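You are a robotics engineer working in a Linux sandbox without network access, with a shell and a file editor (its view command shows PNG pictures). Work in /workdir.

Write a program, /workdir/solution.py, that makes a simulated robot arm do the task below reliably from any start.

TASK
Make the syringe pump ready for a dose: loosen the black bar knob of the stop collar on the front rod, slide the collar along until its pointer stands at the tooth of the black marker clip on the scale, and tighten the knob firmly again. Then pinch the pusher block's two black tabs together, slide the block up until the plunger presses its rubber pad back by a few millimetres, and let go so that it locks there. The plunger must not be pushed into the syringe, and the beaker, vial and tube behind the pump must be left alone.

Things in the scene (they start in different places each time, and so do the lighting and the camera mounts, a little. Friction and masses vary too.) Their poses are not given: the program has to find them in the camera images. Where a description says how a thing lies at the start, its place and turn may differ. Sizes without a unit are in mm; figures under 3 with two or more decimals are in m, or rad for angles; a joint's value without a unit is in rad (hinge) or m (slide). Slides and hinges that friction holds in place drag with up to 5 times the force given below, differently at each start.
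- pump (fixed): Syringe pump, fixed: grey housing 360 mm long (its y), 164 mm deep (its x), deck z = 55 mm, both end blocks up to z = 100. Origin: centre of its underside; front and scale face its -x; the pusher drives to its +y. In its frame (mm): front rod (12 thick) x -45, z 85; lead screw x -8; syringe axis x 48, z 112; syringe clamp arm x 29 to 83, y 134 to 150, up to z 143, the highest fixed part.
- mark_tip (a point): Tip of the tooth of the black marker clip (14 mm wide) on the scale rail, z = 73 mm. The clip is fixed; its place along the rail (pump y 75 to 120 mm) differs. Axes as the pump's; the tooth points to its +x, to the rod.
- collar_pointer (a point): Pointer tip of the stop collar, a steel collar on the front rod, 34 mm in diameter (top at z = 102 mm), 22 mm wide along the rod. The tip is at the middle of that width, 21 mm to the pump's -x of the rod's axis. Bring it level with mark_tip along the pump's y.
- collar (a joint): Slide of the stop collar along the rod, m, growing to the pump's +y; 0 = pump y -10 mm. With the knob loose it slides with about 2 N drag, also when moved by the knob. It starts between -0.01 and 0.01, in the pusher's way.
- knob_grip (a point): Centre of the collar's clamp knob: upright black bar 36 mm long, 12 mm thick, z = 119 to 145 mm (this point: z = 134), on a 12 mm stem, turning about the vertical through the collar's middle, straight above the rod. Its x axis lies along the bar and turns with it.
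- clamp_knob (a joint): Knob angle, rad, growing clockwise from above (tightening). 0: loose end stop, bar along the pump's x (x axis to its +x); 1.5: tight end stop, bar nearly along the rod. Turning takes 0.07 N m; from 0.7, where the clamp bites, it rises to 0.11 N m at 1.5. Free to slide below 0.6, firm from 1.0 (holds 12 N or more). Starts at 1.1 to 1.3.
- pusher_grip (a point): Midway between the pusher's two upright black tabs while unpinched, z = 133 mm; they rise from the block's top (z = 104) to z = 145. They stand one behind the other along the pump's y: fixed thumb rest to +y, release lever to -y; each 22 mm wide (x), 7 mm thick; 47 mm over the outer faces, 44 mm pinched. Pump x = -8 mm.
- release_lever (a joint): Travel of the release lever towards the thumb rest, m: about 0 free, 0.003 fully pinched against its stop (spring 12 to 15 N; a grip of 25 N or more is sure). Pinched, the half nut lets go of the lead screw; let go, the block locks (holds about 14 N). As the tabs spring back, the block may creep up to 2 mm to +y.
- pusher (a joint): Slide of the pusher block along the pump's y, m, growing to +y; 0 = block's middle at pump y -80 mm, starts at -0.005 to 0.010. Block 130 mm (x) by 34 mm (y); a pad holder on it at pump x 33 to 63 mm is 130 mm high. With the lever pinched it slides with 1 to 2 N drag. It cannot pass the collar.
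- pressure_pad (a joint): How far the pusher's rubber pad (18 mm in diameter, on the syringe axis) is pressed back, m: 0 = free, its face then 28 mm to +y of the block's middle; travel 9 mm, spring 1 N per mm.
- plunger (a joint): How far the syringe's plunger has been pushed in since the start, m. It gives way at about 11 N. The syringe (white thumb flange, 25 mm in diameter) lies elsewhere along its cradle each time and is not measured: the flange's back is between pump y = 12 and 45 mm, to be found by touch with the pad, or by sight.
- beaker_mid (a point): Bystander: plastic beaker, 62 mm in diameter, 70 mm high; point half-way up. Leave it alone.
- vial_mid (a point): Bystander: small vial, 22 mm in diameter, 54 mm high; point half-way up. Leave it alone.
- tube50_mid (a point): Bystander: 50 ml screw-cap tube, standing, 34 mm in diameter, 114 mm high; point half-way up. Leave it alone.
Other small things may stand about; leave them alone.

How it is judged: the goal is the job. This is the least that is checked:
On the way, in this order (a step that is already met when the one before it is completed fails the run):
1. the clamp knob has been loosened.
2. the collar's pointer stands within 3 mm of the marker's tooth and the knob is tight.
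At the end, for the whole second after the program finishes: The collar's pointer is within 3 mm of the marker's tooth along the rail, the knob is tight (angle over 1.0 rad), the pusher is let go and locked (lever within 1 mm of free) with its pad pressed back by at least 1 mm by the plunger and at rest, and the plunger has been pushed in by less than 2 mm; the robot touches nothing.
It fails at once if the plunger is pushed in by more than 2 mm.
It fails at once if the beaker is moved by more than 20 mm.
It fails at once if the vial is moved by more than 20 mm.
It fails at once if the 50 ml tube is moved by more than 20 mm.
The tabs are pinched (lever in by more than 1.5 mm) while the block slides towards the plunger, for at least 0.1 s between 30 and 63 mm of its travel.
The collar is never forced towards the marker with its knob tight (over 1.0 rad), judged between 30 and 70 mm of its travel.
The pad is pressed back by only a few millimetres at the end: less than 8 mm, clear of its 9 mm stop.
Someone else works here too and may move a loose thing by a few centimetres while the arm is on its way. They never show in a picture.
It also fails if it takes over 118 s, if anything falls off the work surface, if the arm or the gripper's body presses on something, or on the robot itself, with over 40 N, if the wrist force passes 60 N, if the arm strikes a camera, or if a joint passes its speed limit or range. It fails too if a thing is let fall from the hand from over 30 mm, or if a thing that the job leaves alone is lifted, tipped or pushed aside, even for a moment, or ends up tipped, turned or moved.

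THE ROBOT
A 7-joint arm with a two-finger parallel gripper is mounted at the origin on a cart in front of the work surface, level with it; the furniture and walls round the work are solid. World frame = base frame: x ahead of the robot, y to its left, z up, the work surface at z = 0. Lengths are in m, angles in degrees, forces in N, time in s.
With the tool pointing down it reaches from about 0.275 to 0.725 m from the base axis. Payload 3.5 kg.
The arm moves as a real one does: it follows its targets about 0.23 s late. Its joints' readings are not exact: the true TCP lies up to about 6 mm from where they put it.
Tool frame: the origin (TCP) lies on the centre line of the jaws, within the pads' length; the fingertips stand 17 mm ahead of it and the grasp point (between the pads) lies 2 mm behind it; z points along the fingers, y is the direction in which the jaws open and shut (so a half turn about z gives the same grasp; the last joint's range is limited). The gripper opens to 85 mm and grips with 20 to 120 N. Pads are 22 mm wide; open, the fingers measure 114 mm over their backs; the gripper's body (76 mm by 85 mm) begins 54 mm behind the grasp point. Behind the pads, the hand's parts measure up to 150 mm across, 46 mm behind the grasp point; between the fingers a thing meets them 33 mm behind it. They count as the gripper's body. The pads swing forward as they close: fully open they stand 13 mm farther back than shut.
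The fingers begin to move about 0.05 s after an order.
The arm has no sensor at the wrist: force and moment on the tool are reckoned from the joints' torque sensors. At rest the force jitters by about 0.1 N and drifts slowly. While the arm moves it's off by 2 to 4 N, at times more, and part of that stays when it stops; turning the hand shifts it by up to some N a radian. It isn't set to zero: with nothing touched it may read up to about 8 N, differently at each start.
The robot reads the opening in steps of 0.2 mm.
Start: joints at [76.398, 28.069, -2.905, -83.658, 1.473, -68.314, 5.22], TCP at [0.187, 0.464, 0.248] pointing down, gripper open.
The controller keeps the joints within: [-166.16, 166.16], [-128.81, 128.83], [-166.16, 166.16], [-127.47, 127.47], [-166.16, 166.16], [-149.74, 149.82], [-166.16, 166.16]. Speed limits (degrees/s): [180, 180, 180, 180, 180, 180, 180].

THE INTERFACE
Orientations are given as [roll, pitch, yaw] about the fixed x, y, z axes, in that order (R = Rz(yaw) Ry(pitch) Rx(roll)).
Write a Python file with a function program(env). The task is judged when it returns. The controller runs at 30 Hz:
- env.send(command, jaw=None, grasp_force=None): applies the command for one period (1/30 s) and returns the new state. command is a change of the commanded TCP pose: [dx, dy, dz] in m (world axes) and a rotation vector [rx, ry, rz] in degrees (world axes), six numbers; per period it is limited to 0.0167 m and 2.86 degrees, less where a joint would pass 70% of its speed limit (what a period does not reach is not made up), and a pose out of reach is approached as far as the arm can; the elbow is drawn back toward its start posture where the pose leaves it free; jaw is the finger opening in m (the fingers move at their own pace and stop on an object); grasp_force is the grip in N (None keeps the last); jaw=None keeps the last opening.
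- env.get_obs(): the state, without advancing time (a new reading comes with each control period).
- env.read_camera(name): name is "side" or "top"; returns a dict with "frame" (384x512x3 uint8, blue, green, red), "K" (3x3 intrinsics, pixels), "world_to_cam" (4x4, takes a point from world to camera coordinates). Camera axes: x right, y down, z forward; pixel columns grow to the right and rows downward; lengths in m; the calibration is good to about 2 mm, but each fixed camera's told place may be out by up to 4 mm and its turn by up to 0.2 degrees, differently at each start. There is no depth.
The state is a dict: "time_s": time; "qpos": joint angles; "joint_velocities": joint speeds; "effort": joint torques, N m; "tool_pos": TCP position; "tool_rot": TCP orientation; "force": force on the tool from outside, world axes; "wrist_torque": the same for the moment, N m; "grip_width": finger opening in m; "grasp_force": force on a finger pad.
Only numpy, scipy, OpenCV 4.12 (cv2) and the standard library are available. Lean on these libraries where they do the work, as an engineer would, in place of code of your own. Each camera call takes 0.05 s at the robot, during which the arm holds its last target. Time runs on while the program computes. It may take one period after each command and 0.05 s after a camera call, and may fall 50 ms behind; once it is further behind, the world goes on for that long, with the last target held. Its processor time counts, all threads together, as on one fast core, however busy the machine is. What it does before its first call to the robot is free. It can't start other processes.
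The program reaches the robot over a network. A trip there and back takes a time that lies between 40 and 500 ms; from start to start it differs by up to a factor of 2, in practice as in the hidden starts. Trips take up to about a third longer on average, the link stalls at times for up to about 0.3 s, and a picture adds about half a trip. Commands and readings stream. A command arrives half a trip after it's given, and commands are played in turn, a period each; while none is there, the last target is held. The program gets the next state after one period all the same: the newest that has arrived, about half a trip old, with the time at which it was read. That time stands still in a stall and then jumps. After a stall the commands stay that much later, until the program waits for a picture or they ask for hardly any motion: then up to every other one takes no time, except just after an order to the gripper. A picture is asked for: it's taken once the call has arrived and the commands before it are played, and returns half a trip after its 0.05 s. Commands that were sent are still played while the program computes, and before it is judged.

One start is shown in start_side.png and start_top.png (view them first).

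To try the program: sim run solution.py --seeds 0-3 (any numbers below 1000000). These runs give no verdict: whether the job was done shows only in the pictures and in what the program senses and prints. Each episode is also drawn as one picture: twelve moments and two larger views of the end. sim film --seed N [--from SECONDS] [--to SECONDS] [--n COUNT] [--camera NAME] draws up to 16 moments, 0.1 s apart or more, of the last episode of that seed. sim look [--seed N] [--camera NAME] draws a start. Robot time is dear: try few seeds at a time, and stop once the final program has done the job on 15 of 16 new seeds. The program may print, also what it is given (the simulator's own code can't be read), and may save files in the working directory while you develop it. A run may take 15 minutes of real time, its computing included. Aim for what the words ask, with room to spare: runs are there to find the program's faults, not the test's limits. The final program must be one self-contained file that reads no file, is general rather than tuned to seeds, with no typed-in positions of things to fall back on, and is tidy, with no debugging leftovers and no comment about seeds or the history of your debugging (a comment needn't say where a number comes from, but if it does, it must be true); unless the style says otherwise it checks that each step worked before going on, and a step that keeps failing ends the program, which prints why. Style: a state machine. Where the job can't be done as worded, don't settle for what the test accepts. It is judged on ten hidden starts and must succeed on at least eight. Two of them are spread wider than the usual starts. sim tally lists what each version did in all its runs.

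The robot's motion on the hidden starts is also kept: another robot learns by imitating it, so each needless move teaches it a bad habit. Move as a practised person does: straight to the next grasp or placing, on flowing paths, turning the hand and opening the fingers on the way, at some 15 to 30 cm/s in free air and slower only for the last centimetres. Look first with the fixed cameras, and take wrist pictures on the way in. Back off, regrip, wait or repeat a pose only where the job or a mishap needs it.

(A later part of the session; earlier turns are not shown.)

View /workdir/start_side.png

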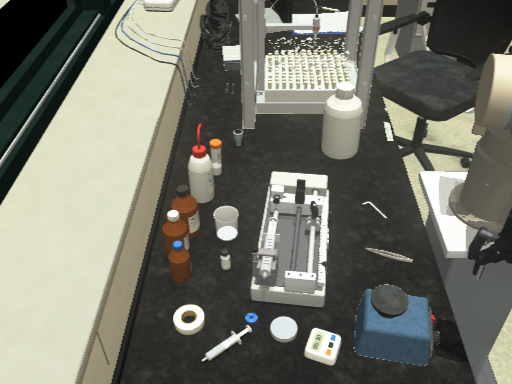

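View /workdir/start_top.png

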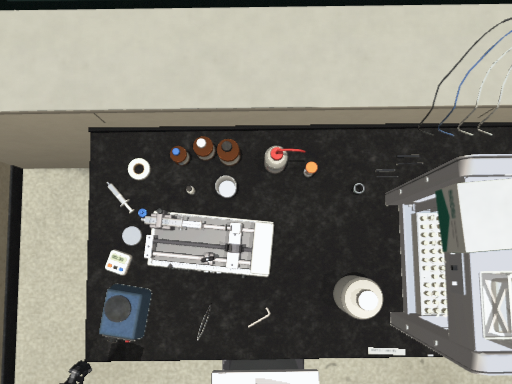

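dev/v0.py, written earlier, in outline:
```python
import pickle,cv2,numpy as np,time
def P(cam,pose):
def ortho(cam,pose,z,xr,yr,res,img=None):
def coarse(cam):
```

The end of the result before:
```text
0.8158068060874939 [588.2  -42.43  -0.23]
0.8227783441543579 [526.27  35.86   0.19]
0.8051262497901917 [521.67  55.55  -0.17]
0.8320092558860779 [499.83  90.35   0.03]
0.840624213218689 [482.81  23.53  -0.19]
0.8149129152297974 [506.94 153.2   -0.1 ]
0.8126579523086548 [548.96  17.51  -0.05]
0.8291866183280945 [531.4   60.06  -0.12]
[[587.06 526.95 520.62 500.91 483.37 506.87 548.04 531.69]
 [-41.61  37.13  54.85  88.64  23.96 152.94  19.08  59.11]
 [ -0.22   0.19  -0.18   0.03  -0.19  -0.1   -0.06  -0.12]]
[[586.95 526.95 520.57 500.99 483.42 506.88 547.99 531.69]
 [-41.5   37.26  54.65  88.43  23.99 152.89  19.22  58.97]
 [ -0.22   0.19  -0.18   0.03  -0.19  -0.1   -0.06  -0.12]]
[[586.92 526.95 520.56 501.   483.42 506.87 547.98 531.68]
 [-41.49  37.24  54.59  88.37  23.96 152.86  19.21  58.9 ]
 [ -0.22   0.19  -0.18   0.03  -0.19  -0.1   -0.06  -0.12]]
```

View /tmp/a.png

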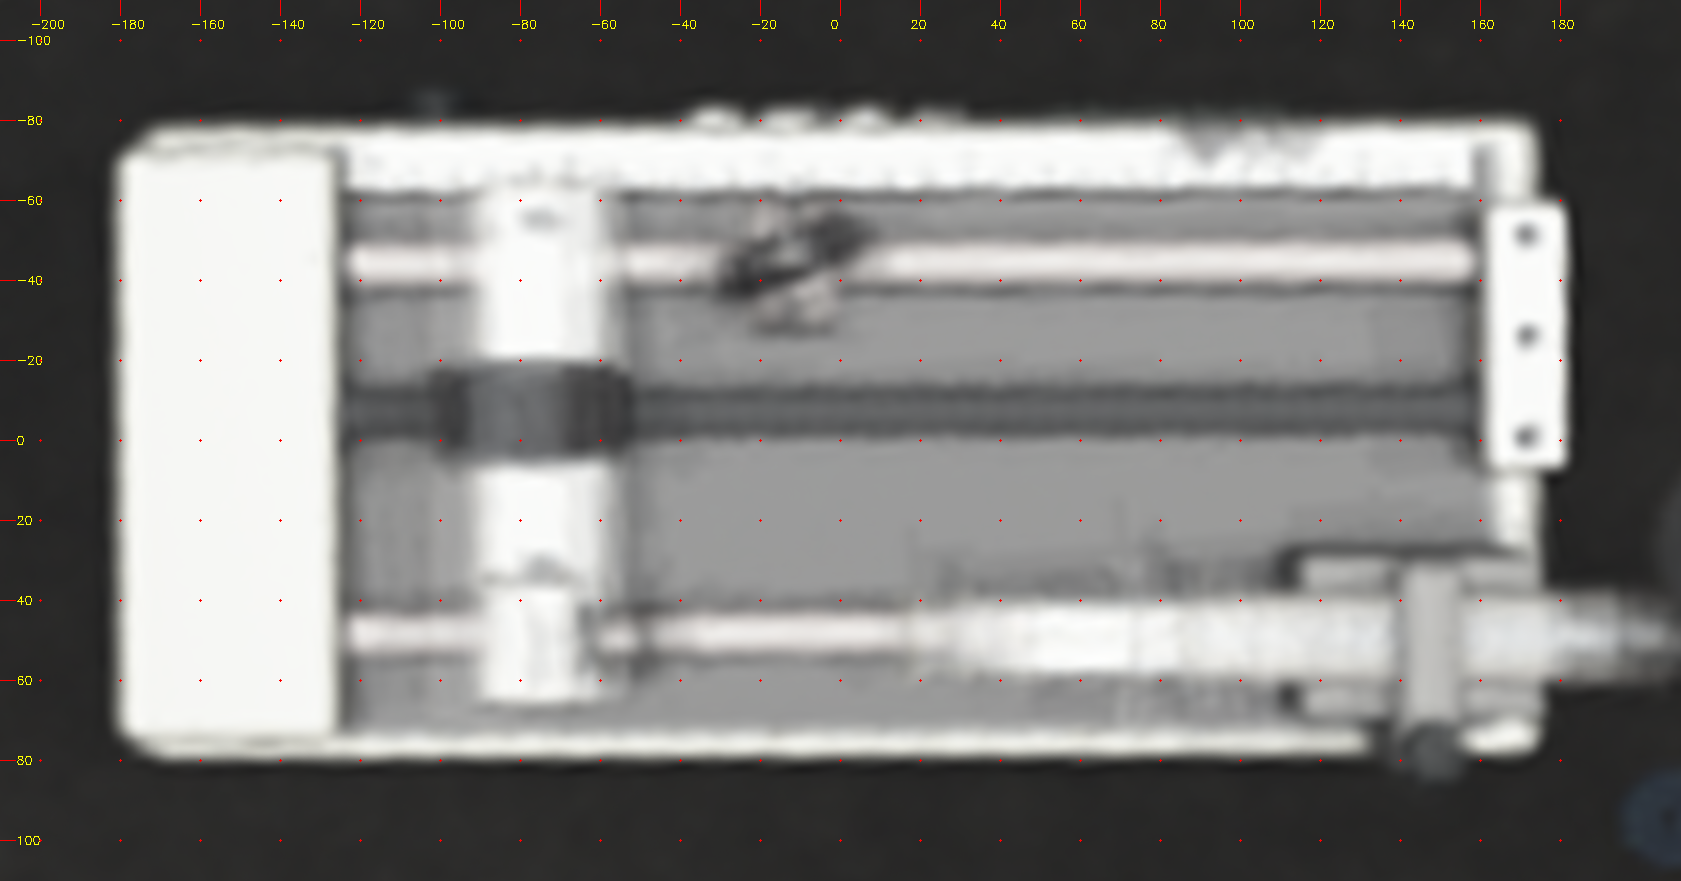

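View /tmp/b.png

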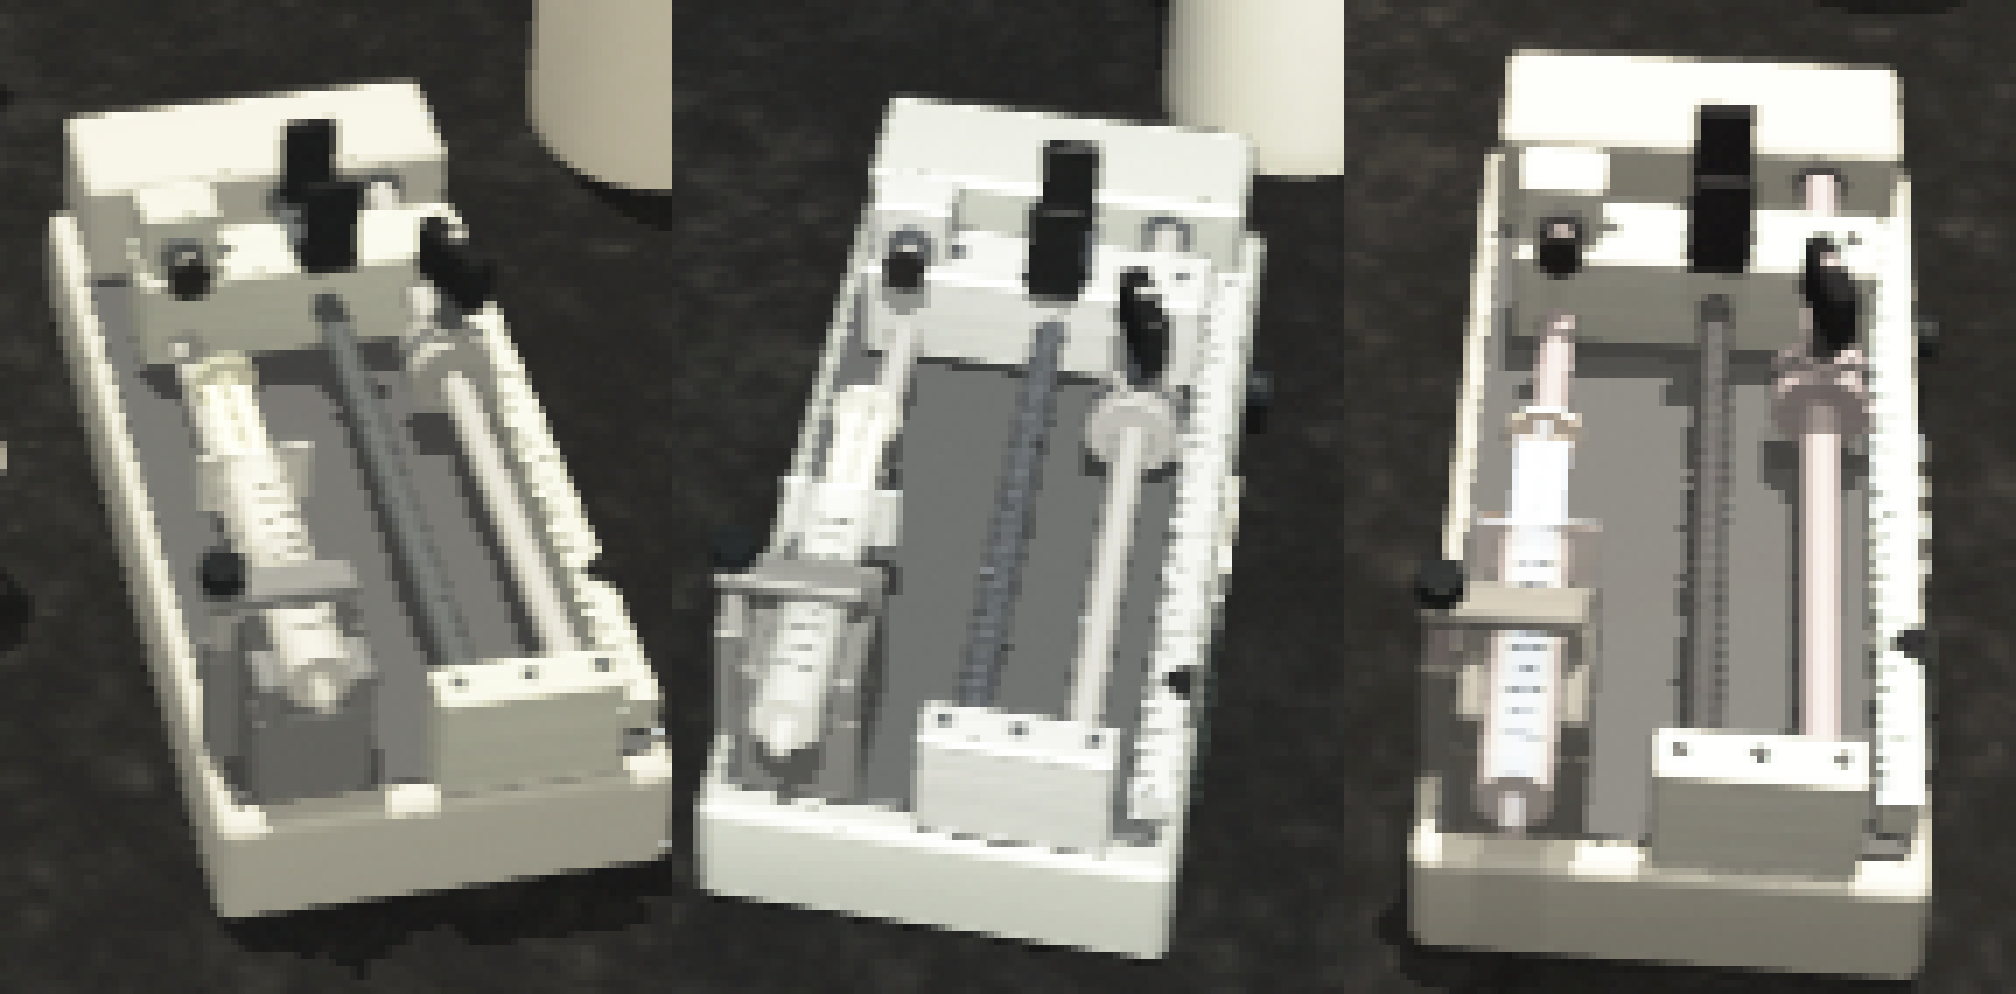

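```bash
cd /workdir; cat > dev/v1.py <<'E'
from v0 import *
poses=np.load('data/poses.npy')
t=[np.vstack([ortho(d['top'],p,112,(25,72),(-110,230),1/3),ortho(d['top'],p,112,(-92,10),(-110,230),1/3)]) for d,p in zip(D,poses)]
cv2.imwrite('/tmp/a.png',np.hstack([np.vstack(t[:4]),np.vstack(t[4:])]))
rows=[]
for n in('top','side'):
  for pt in([-45,-10,125],[-75,100,73],[48,30,112]):
    t=[]
    for d,p in zip(D,poses):
        c=P(d[n],p)@(pt+[1]);u,v=(c[:2]/c[2]).astype(int)
        t.append(cv2.resize(d[n]['frame'][v-16:v+16,u-16:u+16],None,fx=8,fy=8,interpolation=cv2.INTER_NEAREST))
    rows.append(np.hstack(t))
cv2.imwrite('/tmp/b.png',np.vstack(rows))
E
python3 dev/v1.py
```

View /tmp/a.png

View /tmp/b.png

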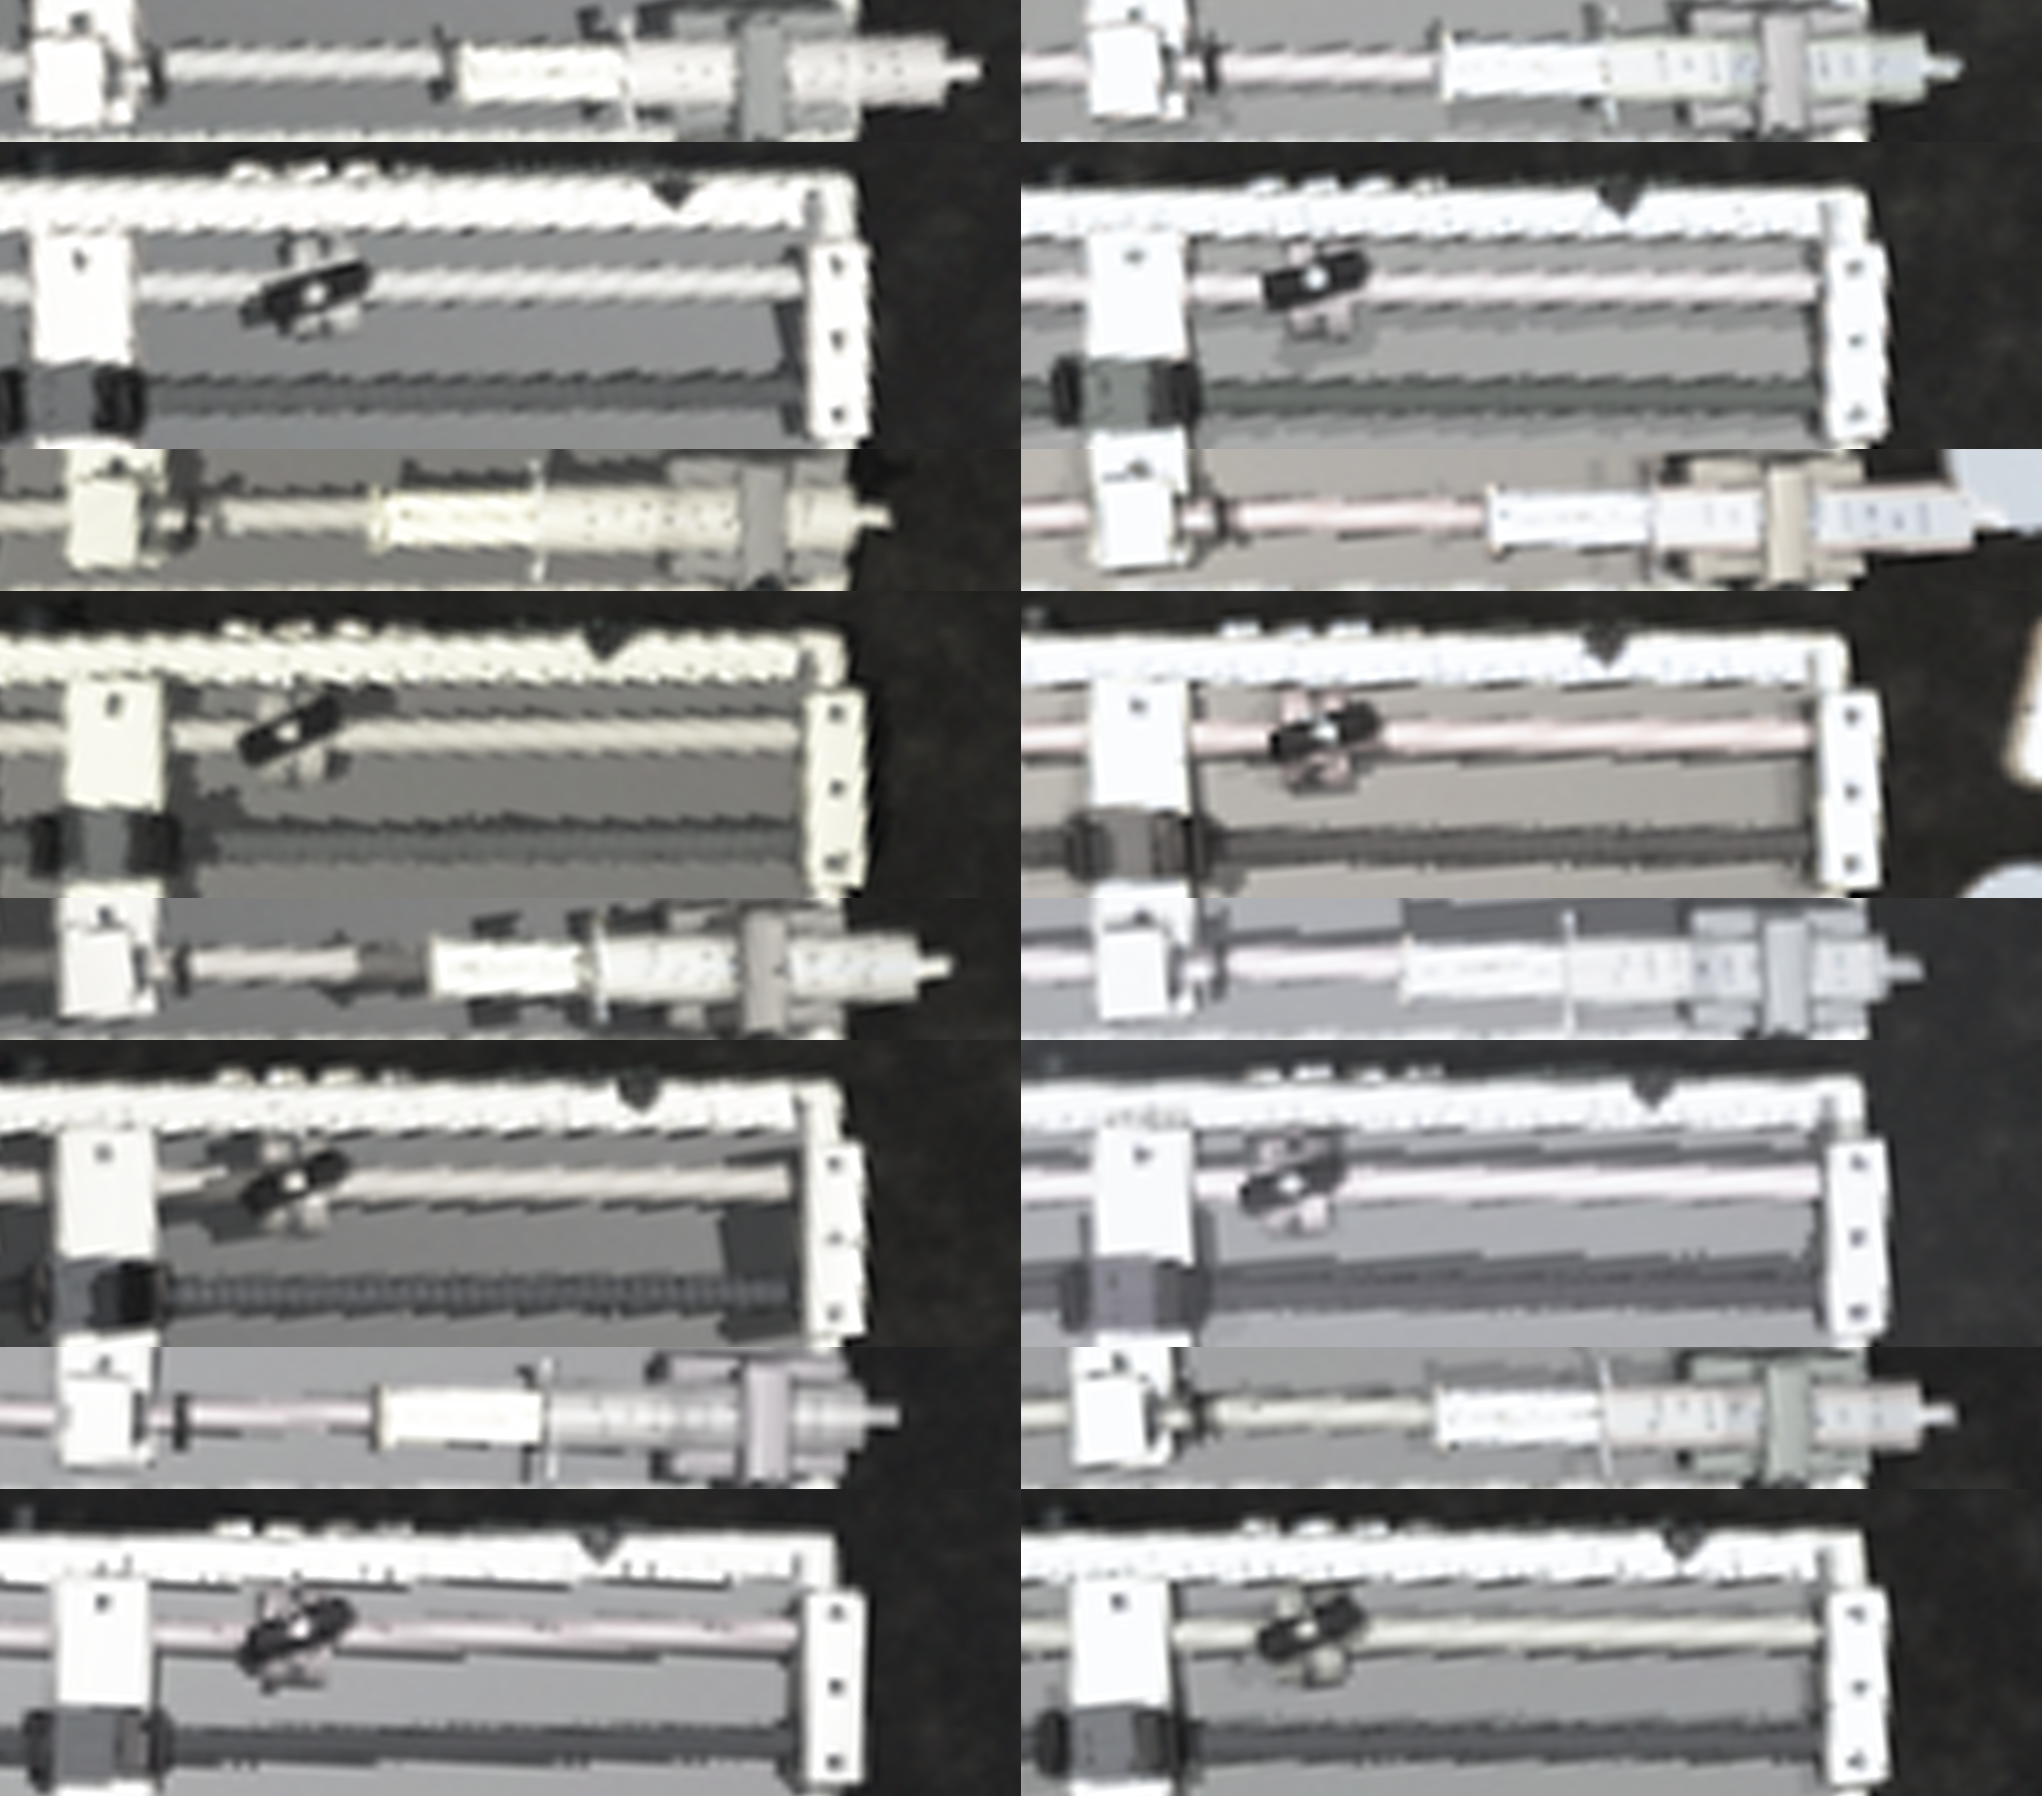

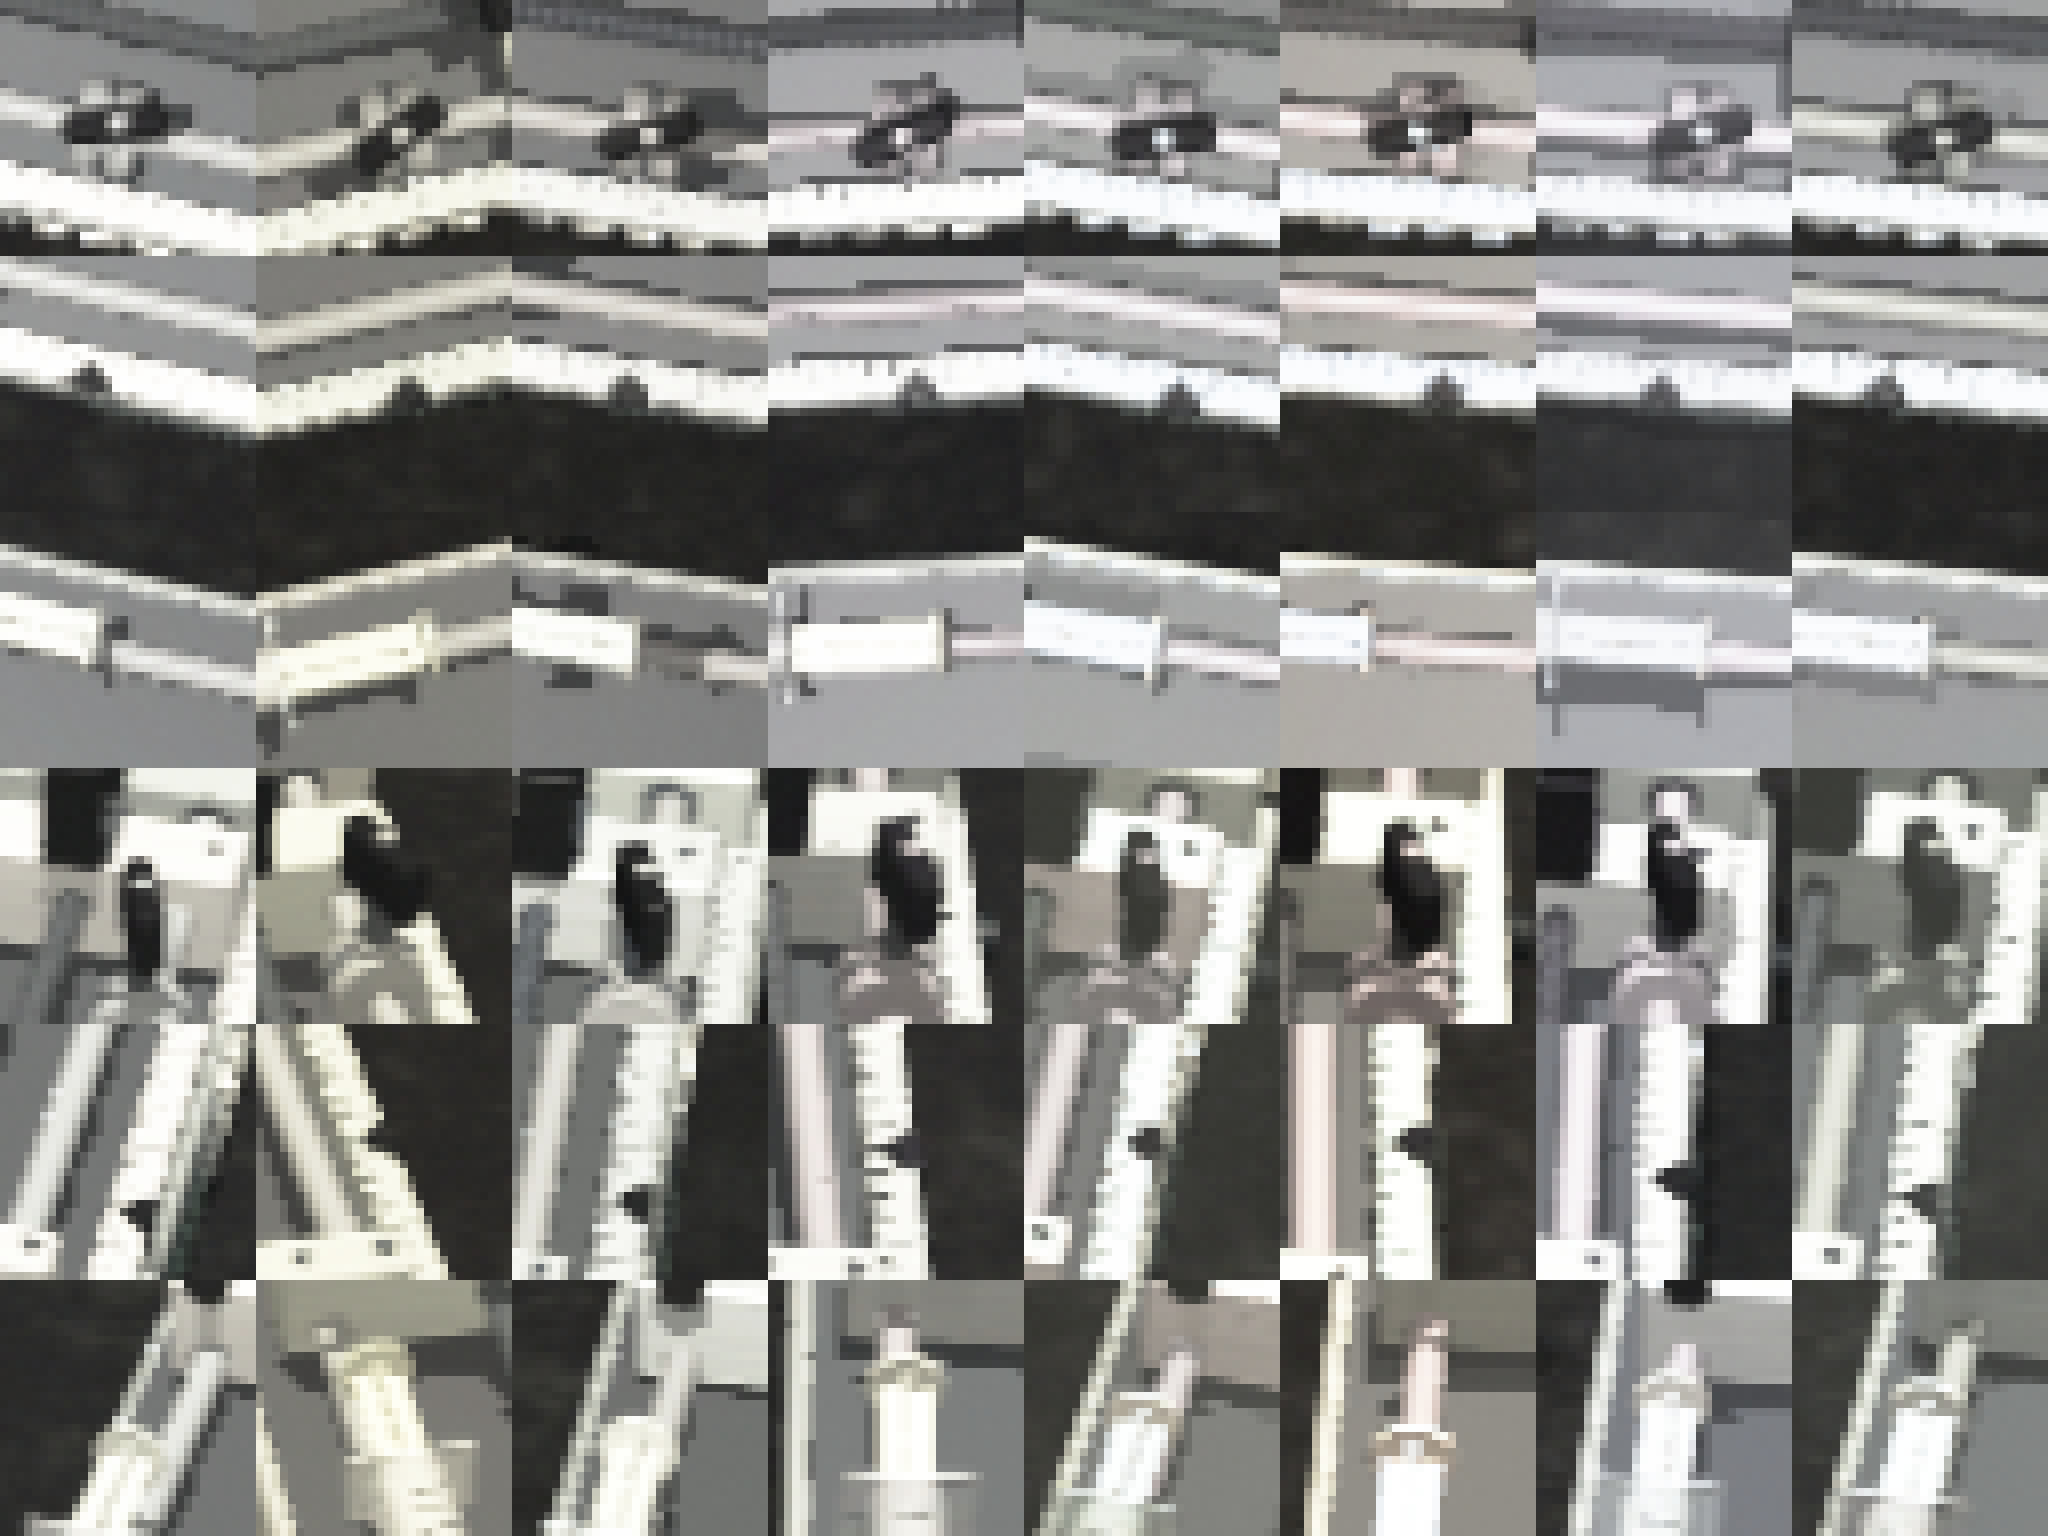

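```bash
cd /workdir; cat > dev/v2.py <<'E'
import os;os.environ['OMP_NUM_THREADS']='1';os.environ['OPENBLAS_NUM_THREADS']='1'
from v0 import *
from itertools import product
from scipy.optimize import least_squares
G=dict(hz=60,dx0=-64,dx1=74,dy1=166,rx0=-79,rx1=-63,ry1=160,mx=74,my0=-178,my1=-125,ex0=-59,ex1=6,ey0=160,ey1=179,bx=0,bw=17,hy0=-11,hy1=10,mt=-67,mb=-77,pw=9,wing=56,ww=20,br=10.5,sh=162,tip=174,dot=3,kl=18,kw=6,blur=1.2,ft=2.5)
def box(x0,x1,y0,y1,z0,z1): return np.array(list(product((x0,x1),(y0,y1),(z0,z1))),float)
A=np.arange(12)*np.pi/6
def rod(x,z,r,y0,y1): return np.array([(x+r*np.cos(a),y,z+r*np.sin(a)) for a in A for y in(y0,y1)])
def solids(q,g):
    g=type('G',(),g)
    m,k,ang,p,f=q
    c,s=np.cos(ang),np.sin(ang)
    R=np.array([[c,-s,0],[s,c,0],[0,0,1]])
    return [box(-82,82,-180,180,0,g.hz),box(g.dx0,g.dx1,-125,g.dy1,55,55),box(g.rx0,g.rx1,-125,g.ry1,72,72),
     np.array([(g.mt,m,73),(g.mb,m-7,73),(g.mb,m+7,73),(-84,m-7,73),(-84,m+7,73)]),
     box(-g.mx,g.mx,g.my0,g.my1,55,100),box(g.ex0,g.ex1,g.ey0,g.ey1,55,100),
     rod(-45,85,6,-125,160),rod(-8,85,6,-125,160),rod(48,85,5,-125,115),
     box(-g.mx,g.mx,g.my0,g.my1,100,100),box(g.ex0,g.ex1,g.ey0,g.ey1,100,100),
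     box(g.bx-65,g.bx+65,p-g.bw,p+g.bw,65,104),box(g.bx-65,g.bx+65,p-g.bw,p+g.bw,104,104),
     rod(48,112,9,p+24,p+28),box(33,63,p+g.hy0,p+g.hy1,130,130),box(-19,3,p-17,p+17,105,105),box(-19,3,p-23.5,p-16.5,104,145),box(-19,3,p+16.5,p+23.5,104,145),
     rod(-45,85,17,k-11,k+11),box(-g.kl,g.kl,-g.kw,g.kw,119,145)@R+[-45,k,0],np.array([(-45+g.dot*np.cos(a),k+g.dot*np.sin(a),145.5) for a in A]),
     box(28,68,114,173,55,105),rod(48,112,g.pw,f+2,f+g.wing),rod(48,112,12.5,f,f+g.ft),rod(48,112,3,f+g.sh,f+g.tip),rod(48,112,g.br,f+g.wing,f+g.sh),box(48-g.ww,48+g.ww,f+g.wing-1,f+g.wing+1,122,124),box(29,83,134,150,143,143)]
def proj(Pm,X):
    u=X@Pm[:,:3].T+Pm[:,3];return u[:,:2]/u[:,2:]
def layers(Pm,S,px,blur):
    free=np.ones(px.shape[1]);L=[]
    for X in S[::-1]:
        u=proj(Pm,X);h=u[cv2.convexHull(u.astype(np.float32),returnPoints=False)[:,0]]
        e=np.roll(h,-1,0)-h;n=np.c_[-e[:,1],e[:,0]]/np.linalg.norm(e,axis=1)[:,None]
        d=(n@px-(n*h).sum(1)[:,None]).min(0)
        c=np.clip(.5+d/blur,0,1)*free;free=free-c;L.append(c)
    return np.array([free]+L[::-1])
def pix(Pm,X):
    m=np.zeros((384,512),np.uint8);cv2.fillConvexPoly(m,cv2.convexHull(proj(Pm,X).round().astype(np.int32)),1)
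    return np.array(np.nonzero(m))[::-1]
def res(cam,pose,q,g,px):
    L=layers(P(cam,pose),solids(q,g),px,g['blur']);v=cam['g'][px[1],px[0]]
    sh=np.linalg.solve(L@L.T+.05*np.eye(len(L)),L@(v-v.mean()))+v.mean()
    return sh@L-v
if __name__=='__main__':
  poses=np.load('data/poses.npy');Q=[];PX=[]
  for d,p in zip(D,poses):
    cam=d['top'];cam['g']=cam['frame'].mean(2)
    q=np.array([100,-10,1.2,-78,30.])
    for i,r,b in[(0,(70,125),box(-80,-66,60,135,73,73)),(1,(-25,5),box(-60,-30,-45,25,140,140)),(3,(-90,-65),box(-58,30,-112,-42,104,104)),(4,(8,50),box(36,60,0,225,112,112))]:
        px=pix(P(cam,p),b);c=[]
        for v in np.arange(*r): q[i]=v;c.append(np.abs(res(cam,p,q,G,px)).sum())
        q[i]=r[0]+np.argmin(c)
    Q.append(q);PX.append(pix(P(cam,p),box(-92,92,-190,220,80,80)))
  print(np.array(Q))
  keys=[k for k in G if k not in('ft',)]
  def un(x): return x[:64].reshape(8,8),{**G,**dict(zip(keys,x[64:]))}
  def F(x):
    s,g=un(x);return np.concatenate([res(D[i]['top'],s[i,:3],s[i,3:],g,PX[i]) for i in range(8)])
  off=np.cumsum([0]+[p.shape[1] for p in PX])
  sc=np.r_[np.tile([1,1,.005,1,1,.05,1,1],8),np.ones(len(keys))]
  def J(x):
    f=F(x);j=np.zeros((len(f),len(x)))
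    for k in range(8):
        y=x.copy();y[k:64:8]+=.05*sc[k];d=(F(y)-f)/(.05*sc[k])
        for i in range(8): j[off[i]:off[i+1],8*i+k]=d[off[i]:off[i+1]]
    for k in range(64,len(x)):
        y=x.copy();y[k]+=.05;j[:,k]=(F(y)-f)/.05
    return j
  r=least_squares(F,np.r_[np.c_[poses,Q].ravel(),[G[k] for k in keys]],J,x_scale=sc,loss='soft_l1',f_scale=20,max_nfev=20)
  s,g=un(r.x);print(s);print({k:round(float(v),1) for k,v in g.items()});pickle.dump((s,g),open('data/fit.pkl','wb'))
  t=[]
  for i in(0,1,2,5):
    im=D[i]['top']['g'];px=PX[i];e=r.fun[off[i]:off[i+1]];m=im.copy();m[px[1],px[0]]+=e
    u,v=px.mean(1).astype(int);sl=np.s_[v-42:v+42,u-80:u+80]
    t.append(np.hstack([im[sl],m[sl],128+(m-im)[sl]]))
  cv2.imwrite('/tmp/a.png',cv2.resize(np.clip(np.vstack(t),0,255).astype(np.uint8),None,fx=4,fy=4,interpolation=cv2.INTER_NEAREST))
E
time python3 dev/v2.py
```

View /tmp/a.png

```text
[[115.   -2.    1.2 -84.   42. ]
 [ 94.  -13.    1.2 -73.   12. ]
 [107.  -12.    1.2 -74.   32. ]
 [ 94.  -11.    1.2 -76.   14. ]
 [ 92.  -11.    1.2 -73.   28. ]
 [ 91.  -11.    1.2 -71.   48. ]
 [103.  -19.    1.2 -70.   15. ]
 [114.  -14.    1.2 -78.   27. ]]
[[589.11 -41.41  -0.22 115.38  -3.78   1.25 -84.35  39.63]
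 [527.27  37.45   0.2   93.99 -13.22   1.14 -72.82  10.29]
 [521.04  54.56  -0.18 106.81 -12.71   1.17 -74.43  30.41]
 [501.02  88.38   0.04  94.2  -11.19   1.2  -75.83  13.21]
 [483.06  24.3   -0.19  91.71 -11.23   1.28 -72.84  26.94]
 [507.11 152.1   -0.1   91.63 -10.02   1.28 -69.86  48.61]
 [549.07  19.06  -0.05 103.7  -19.36   1.2  -69.85  13.91]
 [532.18  59.35  -0.12 113.92 -14.41   1.22 -77.87  24.65]]
{'hz': 39.4, 'dx0': -65.8, 'dx1': 74.4, 'dy1': 167.3, 'rx0': -76.7, 'rx1': -65.1, 'ry1': 158.8, 'mx': 72.9, 'my0': -178.9, 'my1': -125.0, 'ex0': -58.6, 'ex1': 6.5, 'ey0': 159.9, 'ey1': 179.4, 'bx': -0.3, 'bw': 16.9, 'hy0': -9.9, 'hy1': 8.7, 'mt': -69.1, 'mb': -75.9, 'pw': 8.2, 'wing': 58.1, 'ww': 19.5, 'br': 9.8, 'sh': 163.2, 'tip': 175.0, 'dot': 3.2, 'kl': 18.0, 'kw': 5.8, 'blur': 1.6, 'ft': 2.5}

real	1m19.837s
user	1m17.121s
sys	0m2.169s
```

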